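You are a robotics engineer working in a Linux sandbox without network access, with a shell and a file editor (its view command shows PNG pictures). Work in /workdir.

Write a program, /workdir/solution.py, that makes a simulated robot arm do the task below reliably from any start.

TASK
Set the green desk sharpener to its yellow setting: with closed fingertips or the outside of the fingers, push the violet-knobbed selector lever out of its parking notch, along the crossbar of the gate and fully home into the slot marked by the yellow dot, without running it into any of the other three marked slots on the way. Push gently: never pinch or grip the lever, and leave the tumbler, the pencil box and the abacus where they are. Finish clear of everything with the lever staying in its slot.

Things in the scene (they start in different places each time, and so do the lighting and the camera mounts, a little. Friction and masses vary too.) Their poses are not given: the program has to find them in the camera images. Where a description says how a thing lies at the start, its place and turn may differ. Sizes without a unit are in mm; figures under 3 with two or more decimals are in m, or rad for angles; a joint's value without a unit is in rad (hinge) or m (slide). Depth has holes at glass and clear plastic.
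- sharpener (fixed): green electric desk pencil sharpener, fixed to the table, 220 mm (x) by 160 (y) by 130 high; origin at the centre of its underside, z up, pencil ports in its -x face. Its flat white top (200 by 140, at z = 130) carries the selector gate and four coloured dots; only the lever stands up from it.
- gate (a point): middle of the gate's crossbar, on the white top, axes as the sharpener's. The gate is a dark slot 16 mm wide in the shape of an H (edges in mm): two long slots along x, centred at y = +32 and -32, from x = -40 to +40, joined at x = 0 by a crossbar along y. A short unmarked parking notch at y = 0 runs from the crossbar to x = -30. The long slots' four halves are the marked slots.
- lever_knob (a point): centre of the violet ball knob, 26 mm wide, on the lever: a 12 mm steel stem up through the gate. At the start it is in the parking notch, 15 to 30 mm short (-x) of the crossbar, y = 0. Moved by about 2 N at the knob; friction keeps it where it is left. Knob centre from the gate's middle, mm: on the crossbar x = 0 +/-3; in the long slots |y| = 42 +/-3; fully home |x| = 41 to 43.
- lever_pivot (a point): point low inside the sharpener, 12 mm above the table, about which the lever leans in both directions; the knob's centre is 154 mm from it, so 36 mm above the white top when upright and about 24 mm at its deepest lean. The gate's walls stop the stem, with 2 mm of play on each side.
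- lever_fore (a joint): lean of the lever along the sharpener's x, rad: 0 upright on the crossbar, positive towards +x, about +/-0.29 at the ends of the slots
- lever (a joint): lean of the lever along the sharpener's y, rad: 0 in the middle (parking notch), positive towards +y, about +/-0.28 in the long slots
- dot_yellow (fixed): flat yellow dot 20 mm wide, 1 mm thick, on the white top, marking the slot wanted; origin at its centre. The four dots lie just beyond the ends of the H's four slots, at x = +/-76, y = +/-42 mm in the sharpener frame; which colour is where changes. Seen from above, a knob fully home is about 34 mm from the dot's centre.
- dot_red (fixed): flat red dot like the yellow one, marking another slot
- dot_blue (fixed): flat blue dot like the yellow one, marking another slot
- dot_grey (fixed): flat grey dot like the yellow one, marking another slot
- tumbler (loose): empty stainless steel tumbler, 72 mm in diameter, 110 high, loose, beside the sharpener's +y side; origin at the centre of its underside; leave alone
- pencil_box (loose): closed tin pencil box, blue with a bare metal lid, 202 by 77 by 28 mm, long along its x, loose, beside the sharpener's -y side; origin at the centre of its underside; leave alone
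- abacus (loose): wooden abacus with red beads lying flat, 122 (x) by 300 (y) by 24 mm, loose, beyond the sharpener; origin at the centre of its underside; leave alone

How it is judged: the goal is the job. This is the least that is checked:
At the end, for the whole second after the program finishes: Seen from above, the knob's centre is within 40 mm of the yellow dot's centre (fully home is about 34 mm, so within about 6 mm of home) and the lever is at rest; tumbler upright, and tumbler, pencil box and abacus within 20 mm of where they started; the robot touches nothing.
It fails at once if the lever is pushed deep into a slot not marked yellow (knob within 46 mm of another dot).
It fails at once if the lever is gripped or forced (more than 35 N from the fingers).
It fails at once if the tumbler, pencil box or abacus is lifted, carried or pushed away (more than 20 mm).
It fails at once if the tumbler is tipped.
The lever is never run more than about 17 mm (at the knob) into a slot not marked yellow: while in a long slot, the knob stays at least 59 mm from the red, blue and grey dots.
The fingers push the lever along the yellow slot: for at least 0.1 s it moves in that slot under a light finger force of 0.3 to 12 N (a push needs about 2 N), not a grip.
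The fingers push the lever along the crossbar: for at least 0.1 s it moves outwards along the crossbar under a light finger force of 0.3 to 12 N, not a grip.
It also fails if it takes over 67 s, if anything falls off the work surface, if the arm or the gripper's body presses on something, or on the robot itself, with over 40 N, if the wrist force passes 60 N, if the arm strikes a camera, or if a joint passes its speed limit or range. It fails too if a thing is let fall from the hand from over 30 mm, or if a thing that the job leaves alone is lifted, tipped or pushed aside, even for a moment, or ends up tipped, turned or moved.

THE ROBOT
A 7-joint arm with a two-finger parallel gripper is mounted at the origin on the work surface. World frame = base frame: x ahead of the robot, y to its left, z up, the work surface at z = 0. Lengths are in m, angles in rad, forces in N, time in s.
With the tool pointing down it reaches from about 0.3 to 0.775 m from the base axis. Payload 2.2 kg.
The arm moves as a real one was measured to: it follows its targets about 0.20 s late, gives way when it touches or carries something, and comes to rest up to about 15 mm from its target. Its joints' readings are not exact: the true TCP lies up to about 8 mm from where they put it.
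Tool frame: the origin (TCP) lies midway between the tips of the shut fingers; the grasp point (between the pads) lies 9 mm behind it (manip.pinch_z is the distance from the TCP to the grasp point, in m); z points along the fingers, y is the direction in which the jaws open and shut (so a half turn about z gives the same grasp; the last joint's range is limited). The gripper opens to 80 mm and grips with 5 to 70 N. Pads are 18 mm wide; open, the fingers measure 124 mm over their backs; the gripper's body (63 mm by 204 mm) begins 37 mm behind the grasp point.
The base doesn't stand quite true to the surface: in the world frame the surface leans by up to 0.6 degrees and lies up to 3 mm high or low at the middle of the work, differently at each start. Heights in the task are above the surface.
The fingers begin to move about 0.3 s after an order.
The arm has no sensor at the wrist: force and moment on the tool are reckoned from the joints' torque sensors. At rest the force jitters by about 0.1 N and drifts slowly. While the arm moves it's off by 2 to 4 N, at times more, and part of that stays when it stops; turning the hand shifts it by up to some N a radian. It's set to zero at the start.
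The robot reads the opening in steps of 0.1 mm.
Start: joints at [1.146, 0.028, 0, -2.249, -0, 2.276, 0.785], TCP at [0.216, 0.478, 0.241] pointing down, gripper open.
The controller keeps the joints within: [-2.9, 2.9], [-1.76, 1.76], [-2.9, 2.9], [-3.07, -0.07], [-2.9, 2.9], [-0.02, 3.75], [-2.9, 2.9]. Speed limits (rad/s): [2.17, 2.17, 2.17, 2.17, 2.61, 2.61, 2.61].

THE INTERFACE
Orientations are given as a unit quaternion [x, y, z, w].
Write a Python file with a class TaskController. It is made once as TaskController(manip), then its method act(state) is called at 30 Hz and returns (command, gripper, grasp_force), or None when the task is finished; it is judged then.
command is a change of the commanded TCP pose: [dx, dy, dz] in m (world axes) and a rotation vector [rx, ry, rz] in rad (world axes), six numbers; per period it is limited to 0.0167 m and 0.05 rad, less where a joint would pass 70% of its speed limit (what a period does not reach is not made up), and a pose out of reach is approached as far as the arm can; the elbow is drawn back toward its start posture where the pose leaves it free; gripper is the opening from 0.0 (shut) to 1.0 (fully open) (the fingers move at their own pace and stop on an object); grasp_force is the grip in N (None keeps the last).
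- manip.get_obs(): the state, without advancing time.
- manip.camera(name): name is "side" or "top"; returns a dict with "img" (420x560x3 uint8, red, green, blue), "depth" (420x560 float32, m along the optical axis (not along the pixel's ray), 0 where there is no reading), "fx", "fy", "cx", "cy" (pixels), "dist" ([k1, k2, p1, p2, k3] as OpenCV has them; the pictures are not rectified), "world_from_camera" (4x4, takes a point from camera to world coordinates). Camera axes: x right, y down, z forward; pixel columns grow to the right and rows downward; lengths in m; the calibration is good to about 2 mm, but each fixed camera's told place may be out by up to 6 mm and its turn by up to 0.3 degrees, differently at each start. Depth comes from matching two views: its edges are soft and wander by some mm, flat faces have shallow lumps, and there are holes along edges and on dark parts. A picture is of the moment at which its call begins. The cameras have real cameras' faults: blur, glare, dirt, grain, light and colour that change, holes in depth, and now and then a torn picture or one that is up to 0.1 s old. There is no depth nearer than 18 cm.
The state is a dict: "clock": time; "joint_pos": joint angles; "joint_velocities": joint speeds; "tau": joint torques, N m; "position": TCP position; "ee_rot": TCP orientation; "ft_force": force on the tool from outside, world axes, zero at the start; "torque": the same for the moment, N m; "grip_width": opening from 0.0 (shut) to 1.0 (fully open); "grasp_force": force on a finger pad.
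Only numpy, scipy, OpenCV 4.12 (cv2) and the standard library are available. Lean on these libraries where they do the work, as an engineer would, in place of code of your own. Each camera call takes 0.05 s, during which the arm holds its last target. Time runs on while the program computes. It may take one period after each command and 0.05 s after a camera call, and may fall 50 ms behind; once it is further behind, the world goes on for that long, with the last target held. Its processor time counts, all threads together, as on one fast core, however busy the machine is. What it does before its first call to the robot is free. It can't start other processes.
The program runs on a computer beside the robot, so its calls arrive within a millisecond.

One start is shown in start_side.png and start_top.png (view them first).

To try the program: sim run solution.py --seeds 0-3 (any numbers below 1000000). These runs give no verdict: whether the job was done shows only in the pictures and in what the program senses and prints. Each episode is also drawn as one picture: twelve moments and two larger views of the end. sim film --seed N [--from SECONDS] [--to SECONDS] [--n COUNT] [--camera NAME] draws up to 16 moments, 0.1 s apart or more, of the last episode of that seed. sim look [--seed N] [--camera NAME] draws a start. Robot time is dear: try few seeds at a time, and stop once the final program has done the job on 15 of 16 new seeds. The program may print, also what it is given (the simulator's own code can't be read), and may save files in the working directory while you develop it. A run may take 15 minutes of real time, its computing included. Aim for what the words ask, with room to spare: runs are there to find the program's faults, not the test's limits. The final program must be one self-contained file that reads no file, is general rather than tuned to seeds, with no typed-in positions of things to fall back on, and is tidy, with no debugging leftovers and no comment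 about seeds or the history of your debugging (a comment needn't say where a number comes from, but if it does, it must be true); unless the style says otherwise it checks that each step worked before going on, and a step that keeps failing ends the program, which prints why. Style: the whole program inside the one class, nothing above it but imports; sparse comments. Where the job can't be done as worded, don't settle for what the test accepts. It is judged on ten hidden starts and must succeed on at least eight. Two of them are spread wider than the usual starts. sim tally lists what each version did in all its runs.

View /workdir/start_side.png

View /workdir/start_top.png

```bash
cd /workdir; ls -la; sim --help; nproc; python3 -c "import cv2, scipy, numpy; print(cv2.__version__, scipy.__version__, numpy.__version__)"; python3 -c "import matplotlib"
```

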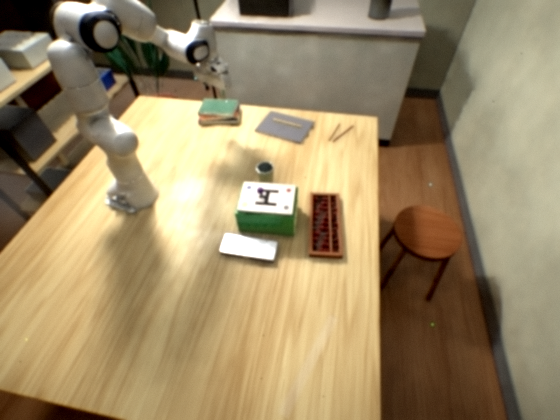

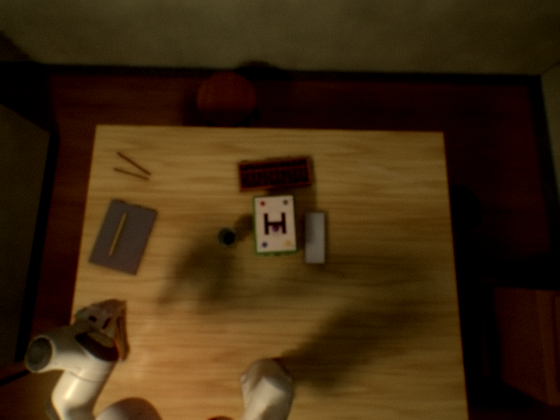

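```text
total 580
drwxr-xr-x  3 agent agent   4096 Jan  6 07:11 .
drwxr-xr-x 23 root  root    4096 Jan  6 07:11 ..
drwxr-xr-x  2 agent agent   4096 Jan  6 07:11 pics
-rw-r--r--  1 agent agent 308584 Jan  1  1970 start_side.png
-rw-r--r--  1 agent agent 267794 Jan  1  1970 start_top.png
usage: sim [-h] {run,look,film,tally} ...

positional arguments:
  {run,look,film,tally}

options:
  -h, --help            show this help message and exit
4
4.12.0 1.16.1 2.3.5
Traceback (most recent call last):
  File "<string>", line 1, in <module>
    import matplotlib
ModuleNotFoundError: No module named 'matplotlib'
```

```bash
cd /workdir; sim run --help; sim look --help; sim film --help; sim tally --help; ls pics
python3 -c "
import cv2
a=cv2.imread('start_side.png')[150:280,200:360];b=cv2.imread('start_top.png')[150:280,195:355]
import numpy as np
cv2.imwrite('z.png',cv2.resize(np.hstack([a,b]),None,fx=5,fy=5,interpolation=cv2.INTER_CUBIC))"
```

View /workdir/z.png

```text
usage: sim run [-h] [--seeds SEEDS] [--film] program

positional arguments:
  program

options:
  -h, --help     show this help message and exit
  --seeds SEEDS
  --film
usage: sim look [-h] [--seed SEED] [--camera CAMERA]

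options:
  -h, --help       show this help message and exit
  --seed SEED
  --camera CAMERA
usage: sim film [-h] [--seed SEED] [--from START] [--to STOP] [--n N]
                [--camera CAMERA]

options:
  -h, --help       show this help message and exit
  --seed SEED
  --from START
  --to STOP
  --n N
  --camera CAMERA
usage: sim tally [-h] [program]

positional arguments:
  program

options:
  -h, --help  show this help message and exit
```

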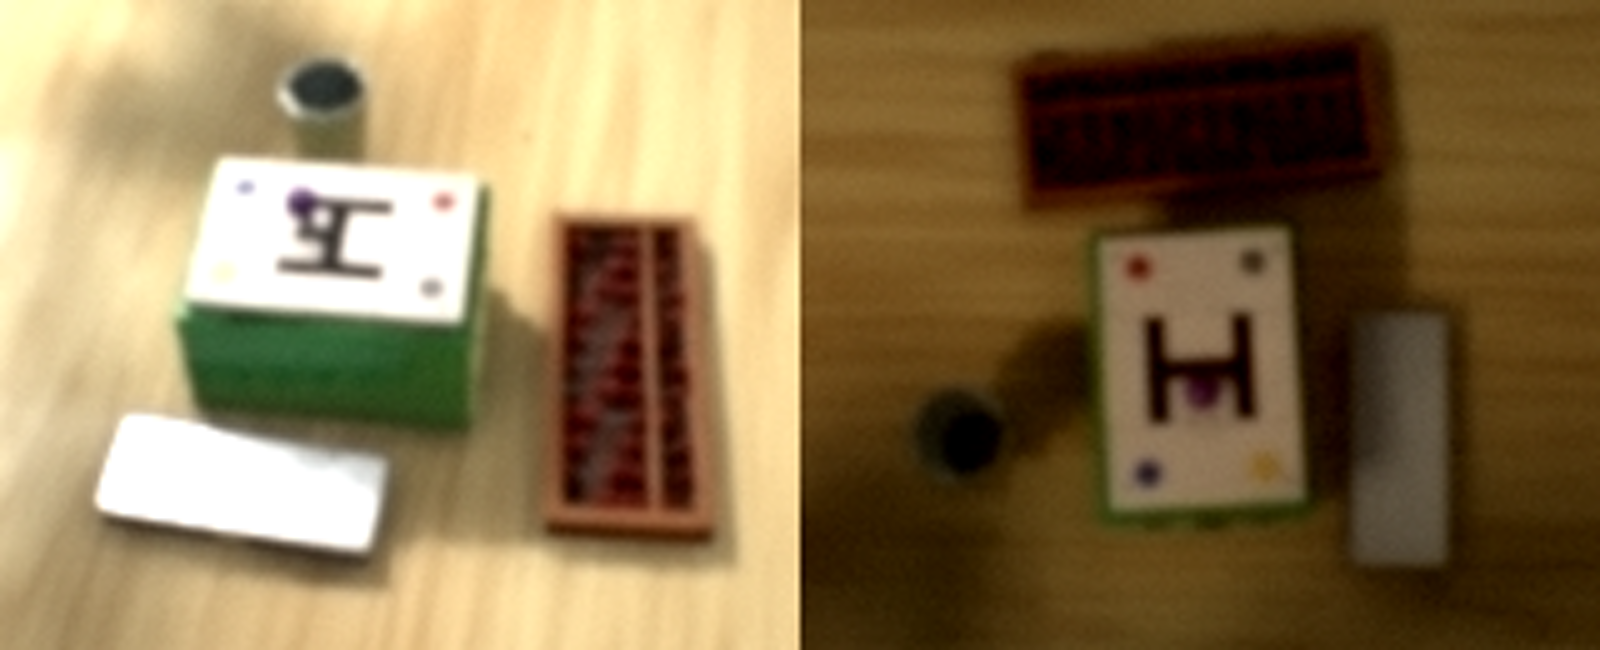

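```bash
cd /workdir; mkdir -p data; cat > grab.py <<'E'
import pickle, os, time, numpy as np
class TaskController:
    def __init__(s, m):
        s.m=m
    def act(s, st):
        fr={n:[] for n in ('top','side')}
        for i in range(5):
            for n in fr: fr[n].append(s.m.camera(n))
        k=len(os.listdir('/workdir/data'))
        pickle.dump((st,fr),open('/workdir/data/g_%d.pkl'%int(time.time()*1000),'wb'))
        print(st, s.m.pinch_z, [a for a in dir(s.m) if a[0]!='_'])
        for n in fr: print({k:v for k,v in fr[n][0].items() if k not in('img','depth')})
        return None
E
time sim run grab.py --seeds 0-7 | cut -c1-600 | head -80; ls data pics
```

```text
seed 0: ran (1.8 s)
  peaks (forces smoothed over 0.04 s; joint_speed as a share of its limit): {'wrist_N': 0.03, 'joint_speed': 0.0}
  printed:
    {'clock': 0.0, 'joint_pos': array([ 1.14589858e+00,  2.85000200e-02,  1.03110548e-04, -2.24890264e+00,
           -2.09134501e-07,  2.27618514e+00,  7.85402697e-01]), 'joint_velocities': array([-0.00208496, -0.00068583, -0.00192009,  0.00012047,  0.00097951,
            0.00302184,  0.00035943]), 'tau': array([-7.60042137e-02, -2.93802925e+01, -4.32647467e-02,  2.09141526e+01,
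            4.75892405e-01,  2.27952454e+00,  2.33010670e-02]), 'position': array([0.21629856, 0.47818199, 0.2406463 ]), 'ee_rot': array([ 8.40279195e-01,  5.42153580e-01, -5.12282977e-04,  3.28878685e-04]), 'ft_force': array([0., 0., 0.]), 'torque': array([-0.00170309, -0.00110162, -0.00256172]), 'grasp_force': 0.0, 'grip_width': 1.000136645962733} 0.0088 ['MotionError', 'camera', 'get_obs', 'pinch_z']
    {'fx': 306.32000000000005, 'fy': 306.32000000000005, 'cx': 278.45000000000005, 'cy': 210.13, 'dist': array([0., 0., 0., 0., 0.]), 'world_from_camera': array([[-0.00729329, -0.9824778 ,  0.18623689,  0.42362657],
           [-0.9999661 ,  0.0078776 ,  0.00239762, -0.03878181],
           [-0.00382271, -0.18621309, -0.98250195,  1.24284645],
           [ 0.        ,  0.        ,  0.        ,  1.        ]])}
    {'fx': 307.7666666666667, 'fy': 307.7666666666667, 'cx': 283.56, 'cy': 205.74333333333334, 'dist': array([0., 0., 0., 0., 0.]), 'world_from_camera': array([[ 0.97755839,  0.16240665, -0.1341778 ,  0.78894782],
           [ 0.21056118, -0.73329205,  0.64648802, -0.76761227],
           [ 0.00660244, -0.66023242, -0.75103232,  0.97314076],
           [ 0.        ,  0.        ,  0.        ,  1.        ]])}
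seed 1: ran (1.8 s)
  peaks (forces smoothed over 0.04 s; joint_speed as a share of its limit): {'wrist_N': 0.05, 'joint_speed': 0.0}
  printed:
    {'clock': 0.0, 'joint_pos': array([ 1.14590050e+00,  2.85165762e-02,  1.00595876e-04, -2.24889966e+00,
            3.47118078e-07,  2.27619506e+00,  7.85399113e-01]), 'joint_velocities': array([-0.0017725 ,  0.00025549,  0.00213035,  0.00181776,  0.00089491,
            0.00077904,  0.00114244]), 'tau': array([-2.27219887e-01, -2.91803497e+01, -1.87938227e-01,  2.10124146e+01,
            4.84402233e-01,  2.29712873e+00,  2.30090189e-02]), 'position': array([0.21629956, 0.47818358, 0.24063977]), 'ee_rot': array([ 8.40278481e-01,  5.42154684e-01, -5.13909873e-04,  3.29716641e-04]), 'ft_force': array([0., 0., 0.]), 'torque': array([ 0.00252793, -0.00578379,  0.00171119]), 'grasp_force': 0.0, 'grip_width': 1.000136645962733} 0.0088 ['MotionError', 'camera', 'get_obs', 'pinch_z']
    {'fx': 306.32000000000005, 'fy': 306.32000000000005, 'cx': 278.45000000000005, 'cy': 210.13, 'dist': array([0., 0., 0., 0., 0.]), 'world_from_camera': array([[-1.98432124e-02, -9.82271077e-01,  1.86412923e-01,
             4.16360734e-01],
           [-9.99795357e-01,  2.02290907e-02,  1.67902023e-04,
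            -2.05996011e-02],
           [-3.93588924e-03, -1.86371444e-01, -9.82471472e-01,
             1.26293283e+00],
           [ 0.00000000e+00,  0.00000000e+00,  0.00000000e+00,
             1.00000000e+00]])}
    {'fx': 307.7666666666667, 'fy': 307.7666666666667, 'cx': 283.56, 'cy': 205.74333333333334, 'dist': array([0., 0., 0., 0., 0.]), 'world_from_camera': array([[ 0.98253813,  0.12271177, -0.13985941,  0.79653415],
           [ 0.18403935, -0.75148214,  0.63356461, -0.74731333],
           [-0.02735601, -0.64824102, -0.76094365,  0.98794682],
           [ 0.        ,  0.        ,  0.        ,  1.        ]])}
seed 2: ran (1.8 s)
  peaks (forces smoothed over 0.04 s; joint_speed as a share of its limit): {'wrist_N': 0.03, 'joint_speed': 0.0}
  printed:
    {'clock': 0.0, 'joint_pos': array([ 1.14590294e+00,  2.84981186e-02,  1.01657132e-04, -2.24890424e+00,
           -1.73770802e-06,  2.27619047e+00,  7.85400476e-01]), 'joint_velocities': array([ 0.00131296,  0.00176019,  0.00134573, -0.00112625,  0.00115934,
            0.00048055,  0.00037527]), 'tau': array([-3.88354352e-02, -2.94245867e+01, -1.13229548e-02,  2.08922903e+01,
            4.75809157e-01,  2.27605000e+00,  1.90393828e-02]), 'position': array([0.21629761, 0.47818319, 0.24064707]), 'ee_rot': array([ 8.40277538e-01,  5.42156151e-01, -5.09587001e-04,  3.27856355e-04]), 'ft_force': array([0., 0., 0.]), 'torque': array([ 0.00063665,  0.00332145, -0.00180899]), 'grasp_force': 0.0, 'grip_width': 1.000136645962733} 0.0088 ['MotionError', 'camera', 'get_obs', 'pinch_z']
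    {'fx': 306.32000000000005, 'fy': 306.32000000000005, 'cx': 278.45000000000005, 'cy': 210.13, 'dist': array([0., 0., 0., 0., 0.]), 'world_from_camera': array([[ 0.01432227, -0.98133644,  0.1917646 ,  0.41510788],
           [-0.999678  , -0.01807098, -0.01781377, -0.01312062],
           [ 0.02094667, -0.19144772, -0.98127927,  1.2657009 ],
           [ 0.        ,  0.        ,  0.        ,  1.        ]])}
    {'fx': 307.7666666666667, 'fy': 307.7666666666667, 'cx': 283.56, 'cy': 205.74333333333334, 'dist': array([0., 0., 0., 0., 0.]), 'world_from_camera': array([[ 0.9794596 ,  0.16466695, -0.11637731,  0.78284905],
           [ 0.20116957, -0.75857329,  0.61975589, -0.75091755],
           [ 0.01377259, -0.63043743, -0.77611788,  1.00544661],
           [ 0.        ,  0.        ,  0.        ,  1.        ]])}
seed 3: ran (1.8 s)
  peaks (forces smoothed over 0.04 s; joint_speed as a share of its limit): {'wrist_N': 0.03, 'joint_speed': 0.0}
  printed:
    {'clock': 0.0, 'joint_pos': array([ 1.14590137e+00,  2.84994869e-02,  9.97283579e-05, -2.24890401e+00,
            2.74884582e-06,  2.27618857e+00,  7.85400992e-01]), 'joint_velocities': array([ 0.0001981 ,  0.00142133, -0.000437  , -0.00093779,  0.00022712,
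           -0.00121084, -0.00017382]), 'tau': array([ 2.32241905e-01, -2.94151381e+01,  2.50214321e-01,  2.08915931e+01,
            4.73359808e-01,  2.27861715e+00,  2.39891271e-02]), 'position': array([0.21629866, 0.47818222, 0.24064629]), 'ee_rot': array([ 8.40279415e-01,  5.42153239e-01, -5.11773156e-04,  3.27266901e-04]), 'ft_force': array([0., 0., 0.]), 'torque': array([-0.00168245, -0.00233891, -0.0035766 ]), 'grasp_force': 0.0, 'grip_width': 1.000136645962733} 0.0088 ['MotionError', 'camera', 'get_obs', 'pinch_z']
    {'fx': 306.32000000000005, 'fy': 306.32000000000005, 'cx': 278.45000000000005, 'cy': 210.13, 'dist': array([0., 0., 0., 0., 0.]), 'world_from_camera': array([[ 0.02321056, -0.98518796,  0.16989983,  0.41780685],
           [-0.99968869, -0.02131588,  0.01296758, -0.02477668],
           [-0.00915394, -0.17014792, -0.98537601,  1.26309103],
           [ 0.        ,  0.        ,  0.        ,  1.        ]])}
    {'fx': 307.7666666666667, 'fy': 307.7666666666667, 'cx': 283.56, 'cy': 205.74333333333334, 'dist': array([0., 0., 0., 0., 0.]), 'world_from_camera': array([[ 0.97811272,  0.16866907, -0.12184519,  0.75865949],
           [ 0.20745473, -0.74529818,  0.63363488, -0.74113271],
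           [ 0.01606361, -0.6450437 , -0.76397683,  0.97223841],
           [ 0.        ,  0.        ,  0.        ,  1.        ]])}
seed 4: ran (1.8 s)
  peaks (forces smoothed over 0.04 s; joint_speed as a share of its limit): {'wrist_N': 0.04, 'joint_speed': 0.0}
  printed:
    {'clock': 0.0, 'joint_pos': array([ 1.14590093e+00,  2.85173142e-02,  1.01165684e-04, -2.24889661e+00,
            6.16765915e-07,  2.27619396e+00,  7.85396790e-01]), 'joint_velocities': array([-0.00062496, -0.00032404, -0.00093966,  0.0005044 ,  0.00070033,
           -0.00052879,  0.0001119 ]), 'tau': array([-1.47375292e-01, -2.91853576e+01, -1.16472099e-01,  2.10099041e+01,
            4.79357841e-01,  2.30127824e+00,  1.77611483e-02]), 'position': array([0.21629944, 0.47818466, 0.24064061]), 'ee_rot': array([ 8.40277628e-01,  5.42156007e-01, -5.13464347e-04,  3.29296893e-04]), 'ft_force': array([0., 0., 0.]), 'torque': array([ 0.00664323, -0.00477145,  0.00713407]), 'grasp_force': 0.0, 'grip_width': 1.000136645962733} 0.0088 ['MotionError', 'camera', 'get_obs', 'pinch_z']
    {'fx': 306.32000000000005, 'fy': 306.32000000000005, 'cx': 278.45000000000005, 'cy': 210.13, 'dist': array([0., 0., 0., 0., 0.]), 'world_from_camera': array([[ 0.01169842, -0.98172611,  0.18993942,  0.41440811],
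           [-0.99986399, -0.00927631,  0.01363611, -0.03215891],
           [-0.01162498, -0.19007311, -0.98170111,  1.26893598],
           [ 0.        ,  0.        ,  0.        ,  1.        ]])}
    {'fx': 307.7666666666667, 'fy': 307.7666666666667, 'cx': 283.56, 'cy': 205.74333333333334, 'dist': array([0., 0., 0., 0., 0.]), 'world_from_camera': array([[ 0.96632059,  0.191141  , -0.17230681,  0.80989215],
           [ 0.25728939, -0.73103386,  0.63197442, -0.77322349],
           [-0.0051659 , -0.65502261, -0.75559162,  1.0068415 ],
           [ 0.        ,  0.        ,  0.        ,  1.        ]])}
seed 5: ran (1.8 s)
data:
g_1799219533128.pkl
g_1799219533134.pkl
g_1799219533136.pkl
g_1799219533200.pkl
g_1799219538270.pkl
g_1799219538593.pkl
g_1799219538604.pkl
g_1799219538640.pkl

pics:

real	0m11.118s
user	0m0.026s
sys	0m0.004s
```

```bash
cd /workdir; cat > v.py <<'E'
import pickle,glob,cv2,numpy as np
rows=[]
def ortho(c,img,z,ctr,h=0.25,r=0.00125):
    g=np.arange(-h,h,r)
    X,Y=np.meshgrid(ctr[0]-g,ctr[1]-g,indexing='ij')
    P=np.stack([X,Y,np.full_like(X,z)],-1)
    T=c['world_from_camera'];p=(P-T[:3,3])@T[:3,:3]
    u=p[...,0]/p[...,2]*c['fx']+c['cx'];v=p[...,1]/p[...,2]*c['fy']+c['cy']
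    return cv2.remap(img,u.astype('f4'),v.astype('f4'),cv2.INTER_CUBIC)
for f in sorted(glob.glob('data/g_*')):
    st,fr=pickle.load(open(f,'rb'))
    r=[]
    for n in fr:
        c=fr[n][0]
        r.append(ortho(c,c['img'][...,::-1].copy(),0.13,(0.57,0)))
    c=fr['top'][0];T=c['world_from_camera'];v,u=np.mgrid[:420,:560];d=c['depth']
    P=np.stack([(u-c['cx'])/c['fx']*d,(v-c['cy'])/c['fy']*d,d],-1)@T[:3,:3].T+T[:3,3]
    H=cv2.applyColorMap(np.clip(P[...,2]/0.2*255,0,255).astype('u1'),cv2.COLORMAP_JET);H[d==0]=0
    if len(rows)%2: r.append(ortho(c,H,0.13,(0.57,0)))
    rows.append(np.hstack(r))
cv2.imwrite('z.png',np.vstack([np.hstack(rows[i:i+2]) for i in range(0,len(rows),2)]))
E
python3 v.py
```

View /workdir/z.png

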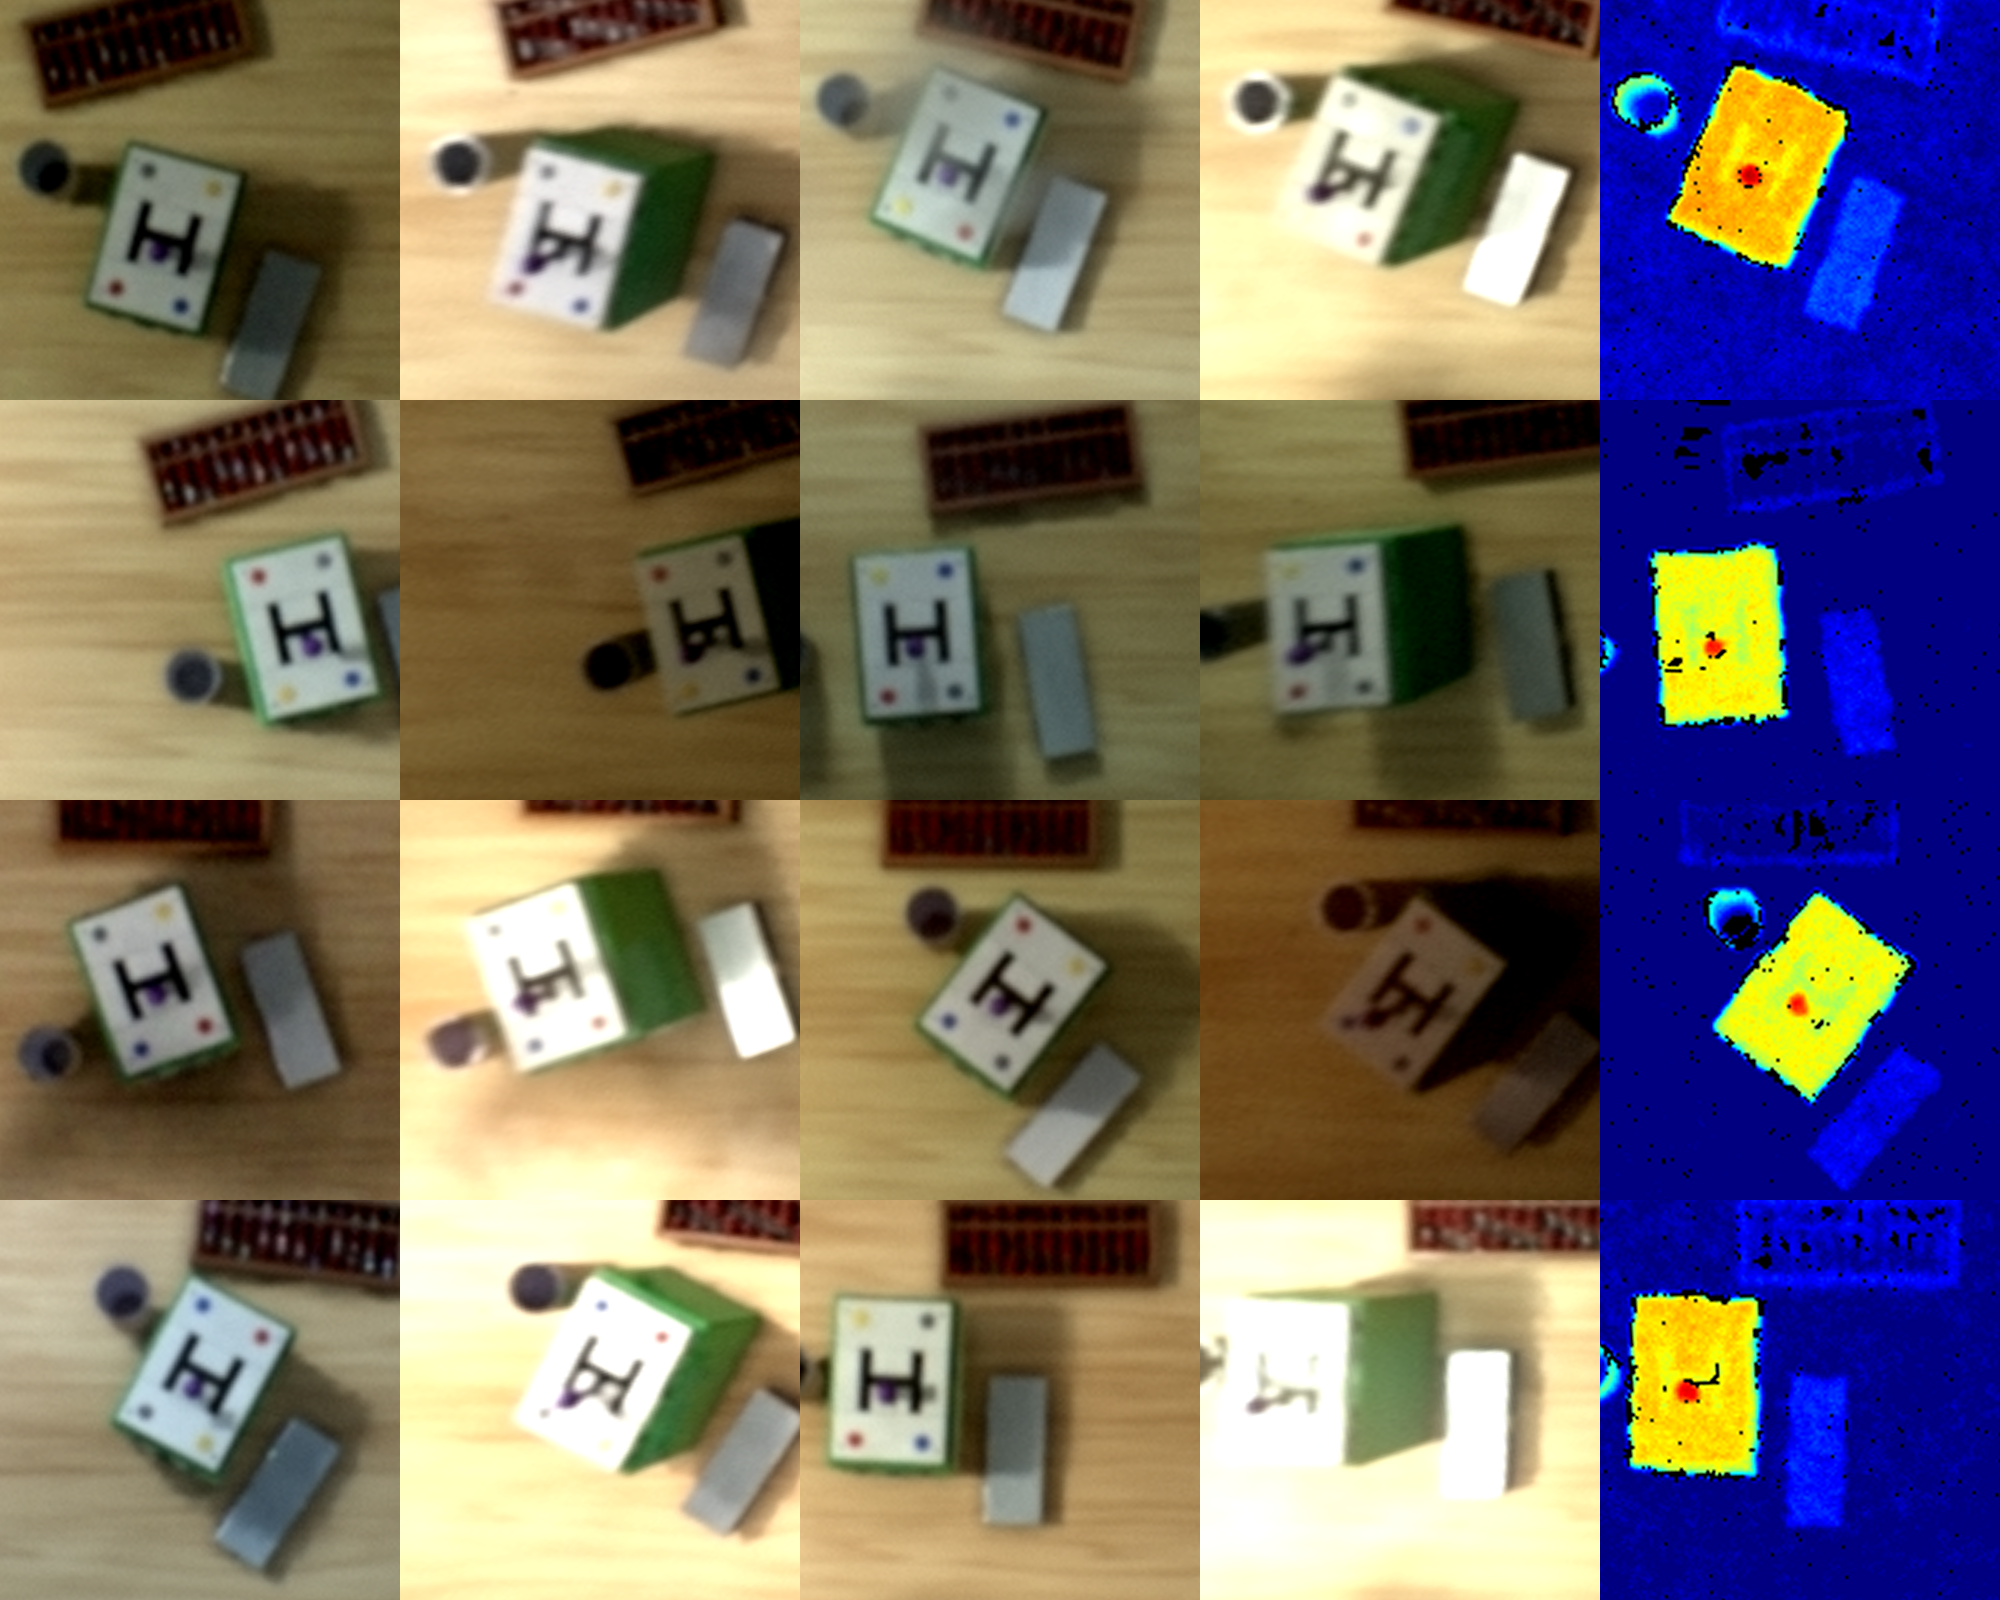

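```bash
cd /workdir; cat > per.py <<'E'
import pickle,glob,cv2,numpy as np,time
TOP=0.13
def rot(a): return np.array([[np.cos(a),-np.sin(a)],[np.sin(a),np.cos(a)]])
def grid(hx,hy,r): 
    return np.stack(np.meshgrid(np.arange(-hx,hx+r/2,r),np.arange(-hy,hy+r/2,r)),-1)
def sample(c,pose,xy,z):
    P=np.concatenate([xy@rot(pose[2]).T+pose[:2],np.broadcast_to(z,xy.shape[:2])[...,None]],-1)
    T=c['world_from_camera'];p=(P-T[:3,3])@T[:3,:3]
    u=p[...,0]/p[...,2]*c['fx']+c['cx'];v=p[...,1]/p[...,2]*c['fy']+c['cy']
    return cv2.remap(c['img'],u.astype('f4'),v.astype('f4'),cv2.INTER_CUBIC)
def merge(fs):
    c=dict(fs[0]);c['img']=np.median([f['img'] for f in fs],0).astype('f4');c['depth']=np.median([f['depth'] for f in fs],0);return c
def coarse(c):
    T=c['world_from_camera'];v,u=np.mgrid[:420,:560];d=c['depth']
    P=np.stack([(u-c['cx'])/c['fx']*d,(v-c['cy'])/c['fy']*d,d],-1)@T[:3,:3].T+T[:3,3]
    m=((d>0)&(abs(P[...,2]-TOP)<0.03)&(np.hypot(P[...,0],P[...,1])<0.9)).astype('u1')
    m=cv2.morphologyEx(m,cv2.MORPH_CLOSE,np.ones((3,3)))
    m=cv2.morphologyEx(m,cv2.MORPH_OPEN,cv2.getStructuringElement(cv2.MORPH_ELLIPSE,(7,7)))
    n,l=cv2.connectedComponents(m);out=[]
    for i in range(1,n):
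        q=P[(l==i)&(d>0)];q=T[:3,3]+(q-T[:3,3])*((TOP-T[2,3])/(q[:,2]-T[2,3]))[:,None]
        (x,y),(w,h),a=cv2.minAreaRect(q[:,:2].astype('f4'))
        if w<h:w,h,a=h,w,a+90
        out.append((abs(w-.22)+abs(h-.16),x,y,np.radians((a+90)%180-90),w,h))
    return sorted(out)
G=grid(.096,.066,.002)
def templ():
    g=grid(.096,.066,.0005);x,y=abs(g[...,0]),abs(g[...,1])
    H=((x<.04)&(abs(y-.032)<.008))|((x<.008)&(y<.032))
    D=np.hypot(x-.076,y-.042)<.01
    return cv2.GaussianBlur((H+.6*D).astype('f4'),(0,0),7)[::4,::4].copy()
TM=templ()
def flat(p):
    w=cv2.GaussianBlur(cv2.morphologyEx(p,cv2.MORPH_CLOSE,np.ones((21,21))),(0,0),4)
    return p/np.maximum(w,1)
def fine(c,pose):
    pose=np.array(pose)
    for i in range(3):
        f=flat(sample(c,pose,G,TOP));dark=1-f.min(-1)
        W=np.eye(2,3,dtype='f4')
        cc,W=cv2.findTransformECC(TM,dark,W,cv2.MOTION_EUCLIDEAN,(3,30,1e-4),None,3)
        ctr=(np.array(TM.shape[::-1])-1)/2
        pose[:2]+=rot(pose[2])@(W@[*ctr,1]-ctr)*.002;pose[2]+=np.arctan2(W[1,0],W[0,0])
    return cc,pose,f
K=grid(.06,.06,.001);KZ=.012+np.sqrt(.154**2-(K**2).sum(-1))
if __name__=='__main__':
  rows=[]
  for f in sorted(glob.glob('data/g_*')):
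    st,fr=pickle.load(open(f,'rb'));t=time.time()
    cs={n:merge(fr[n]) for n in fr}
    o=coarse(cs['top']);print(np.round(o[:2],3).tolist())
    r=[]
    for n,c in cs.items():
        cc,p,fl=fine(c,o[0][1:4])
        raw=sample(c,p,G,TOP);white=np.percentile(raw.reshape(-1,3),65,axis=0)
        k=sample(c,p,K,KZ)/white
        v=np.minimum(k[...,0],k[...,2])-k[...,1]; v2=(k[...,0]+k[...,2])/2-k[...,1]
        vb=cv2.GaussianBlur(v2,(0,0),5);ij=np.unravel_index(vb.argmax(),vb.shape)
        dots=[fl[np.hypot(G[...,0]-a,G[...,1]-b)<.007].mean(0) for a in(-.076,.076) for b in(-.042,.042)]
        print('  ',n,round(cc,3),np.round(p*[1e3,1e3,57.3],1),white.round(),K[ij]*1e3,vb.max().round(3),np.round(np.array(dots,float),2).tolist())
        R=lambda a:cv2.resize(np.clip(a*230,0,255).astype('u1'),(int(200*a.shape[1]/a.shape[0]),200))
        r+=[R(fl[...,::-1]),R(k[...,::-1]),R(np.dstack([v,v,v])*4+.2),R(np.dstack([v2]*3)*4+.2)]
    print(time.time()-t)
    rows.append(np.hstack(r))
  cv2.imwrite('z.png',np.vstack(rows))
E
python3 per.py
```

View /workdir/z.png

```text
[[0.005, 0.519, 0.044, -0.262, 0.219, 0.156]]
   top 0.906 [521.2  45.5 -15.4] [124. 132. 120.] [-19.   2.] 0.161 [[0.31, 0.37, 0.52], [0.54, 0.34, 0.33], [0.88, 0.82, 0.61], [0.49, 0.5, 0.48]]
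   side 0.821 [519.5  45.  -13.8] [232. 228. 224.] [-18.   3.] 0.096 [[0.59, 0.62, 0.7], [0.74, 0.65, 0.69], [0.91, 0.88, 0.76], [0.69, 0.69, 0.7]]
0.12509965896606445
[[0.002, 0.612, 0.052, -0.407, 0.219, 0.161]]
   top 0.889 [615.1  54.6 -22.4] [167. 180. 172.] [-22.   2.] 0.106 [[0.83, 0.69, 0.68], [1.0, 0.98, 0.79], [0.58, 0.63, 0.77], [0.84, 0.84, 0.84]]
   side 0.796 [604.4  56.4 -20.7] [255. 255. 226.] [-21.   6.] 0.069 [[0.87, 0.75, 0.74], [1.0, 1.0, 0.97], [0.75, 0.77, 0.86], [0.86, 0.87, 0.84]]
0.10362911224365234
[[0.009, 0.535, -0.129, 0.256, 0.214, 0.158]]
   top 0.891 [ 534.6 -129.8   13.3] [173. 188. 180.] [-25.   1.] 0.183 [[0.47, 0.52, 0.69], [0.96, 0.88, 0.71], [0.62, 0.63, 0.66], [0.69, 0.48, 0.48]]
   side 0.846 [ 538.7 -132.6   14.1] [96. 88. 63.] [-25.  12.] 0.104 [[0.32, 0.33, 0.4], [0.93, 0.85, 0.61], [0.55, 0.51, 0.43], [0.71, 0.48, 0.36]]
0.10194897651672363
[[0.017, 0.526, 0.103, 0.053, 0.211, 0.152]]
   top 0.893 [528.1 104.7   4.5] [122. 137. 133.] [-1.70000000e+01  5.55111512e-14] 0.137 [[0.47, 0.51, 0.54], [0.65, 0.43, 0.45], [0.4, 0.46, 0.63], [0.94, 0.93, 0.71]]
   side 0.862 [534.8  91.6   4.1] [123. 132. 118.] [-19.   2.] 0.141 [[0.55, 0.58, 0.56], [0.65, 0.52, 0.52], [0.43, 0.48, 0.59], [0.94, 0.92, 0.76]]
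0.10096979141235352
[[0.005, 0.591, 0.057, 0.355, 0.22, 0.156]]
   top 0.911 [592.8  60.1  19.8] [168. 171. 164.] [-2.10000000e+01  5.55111512e-14] 0.183 [[0.64, 0.42, 0.44], [0.37, 0.4, 0.56], [0.91, 0.86, 0.65], [0.57, 0.58, 0.6]]
   side 0.856 [596.8  66.9  19.6] [255. 255. 248.] [-22.   2.] 0.084 [[0.83, 0.7, 0.69], [0.68, 0.68, 0.74], [1.0, 0.99, 0.82], [0.82, 0.8, 0.76]]
0.0971677303314209
[[0.01, 0.576, -0.015, -0.638, 0.214, 0.156]]
   top 0.909 [577.1 -14.2 -38. ] [149. 149. 135.] [-24.   2.] 0.147 [[0.54, 0.52, 0.53], [0.47, 0.49, 0.62], [0.92, 0.87, 0.66], [0.67, 0.44, 0.42]]
   side 0.812 [576.8 -13.5 -37.2] [92. 69. 46.] [-39.  15.] 0.125 [[0.6, 0.45, 0.25], [0.61, 0.49, 0.48], [0.94, 0.86, 0.5], [0.77, 0.53, 0.36]]
0.09091496467590332
[[0.014, 0.597, -0.003, -0.49, 0.214, 0.153]]
   top 0.899 [602.   -3.2 -28.4] [181. 205. 215.] [-24.   1.] 0.128 [[0.91, 0.86, 0.71], [0.56, 0.58, 0.62], [0.66, 0.5, 0.52], [0.46, 0.53, 0.7]]
   side 0.773 [599.7  -2.8 -26.3] [255. 255. 255.] [-24.   3.] 0.114 [[1.0, 1.0, 0.89], [0.91, 0.9, 0.88], [0.92, 0.74, 0.71], [0.78, 0.79, 0.87]]
0.1065673828125
[[0.007, 0.591, 0.134, -0.03, 0.218, 0.155]]
   top 0.902 [592.7 136.6  -2.5] [214. 220. 196.] [-18.   2.] 0.141 [[0.48, 0.51, 0.67], [0.72, 0.5, 0.5], [0.57, 0.57, 0.55], [0.95, 0.9, 0.71]]
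   side 0.649 [579.2 142.4  -3.4] [255. 255. 255.] [-9.00000000e+00  5.55111512e-14] 0.022 [[1.0, 1.0, 1.0], [1.0, 1.0, 1.0], [1.0, 1.0, 1.0], [1.0, 1.0, 1.0]]
0.09713482856750488
```

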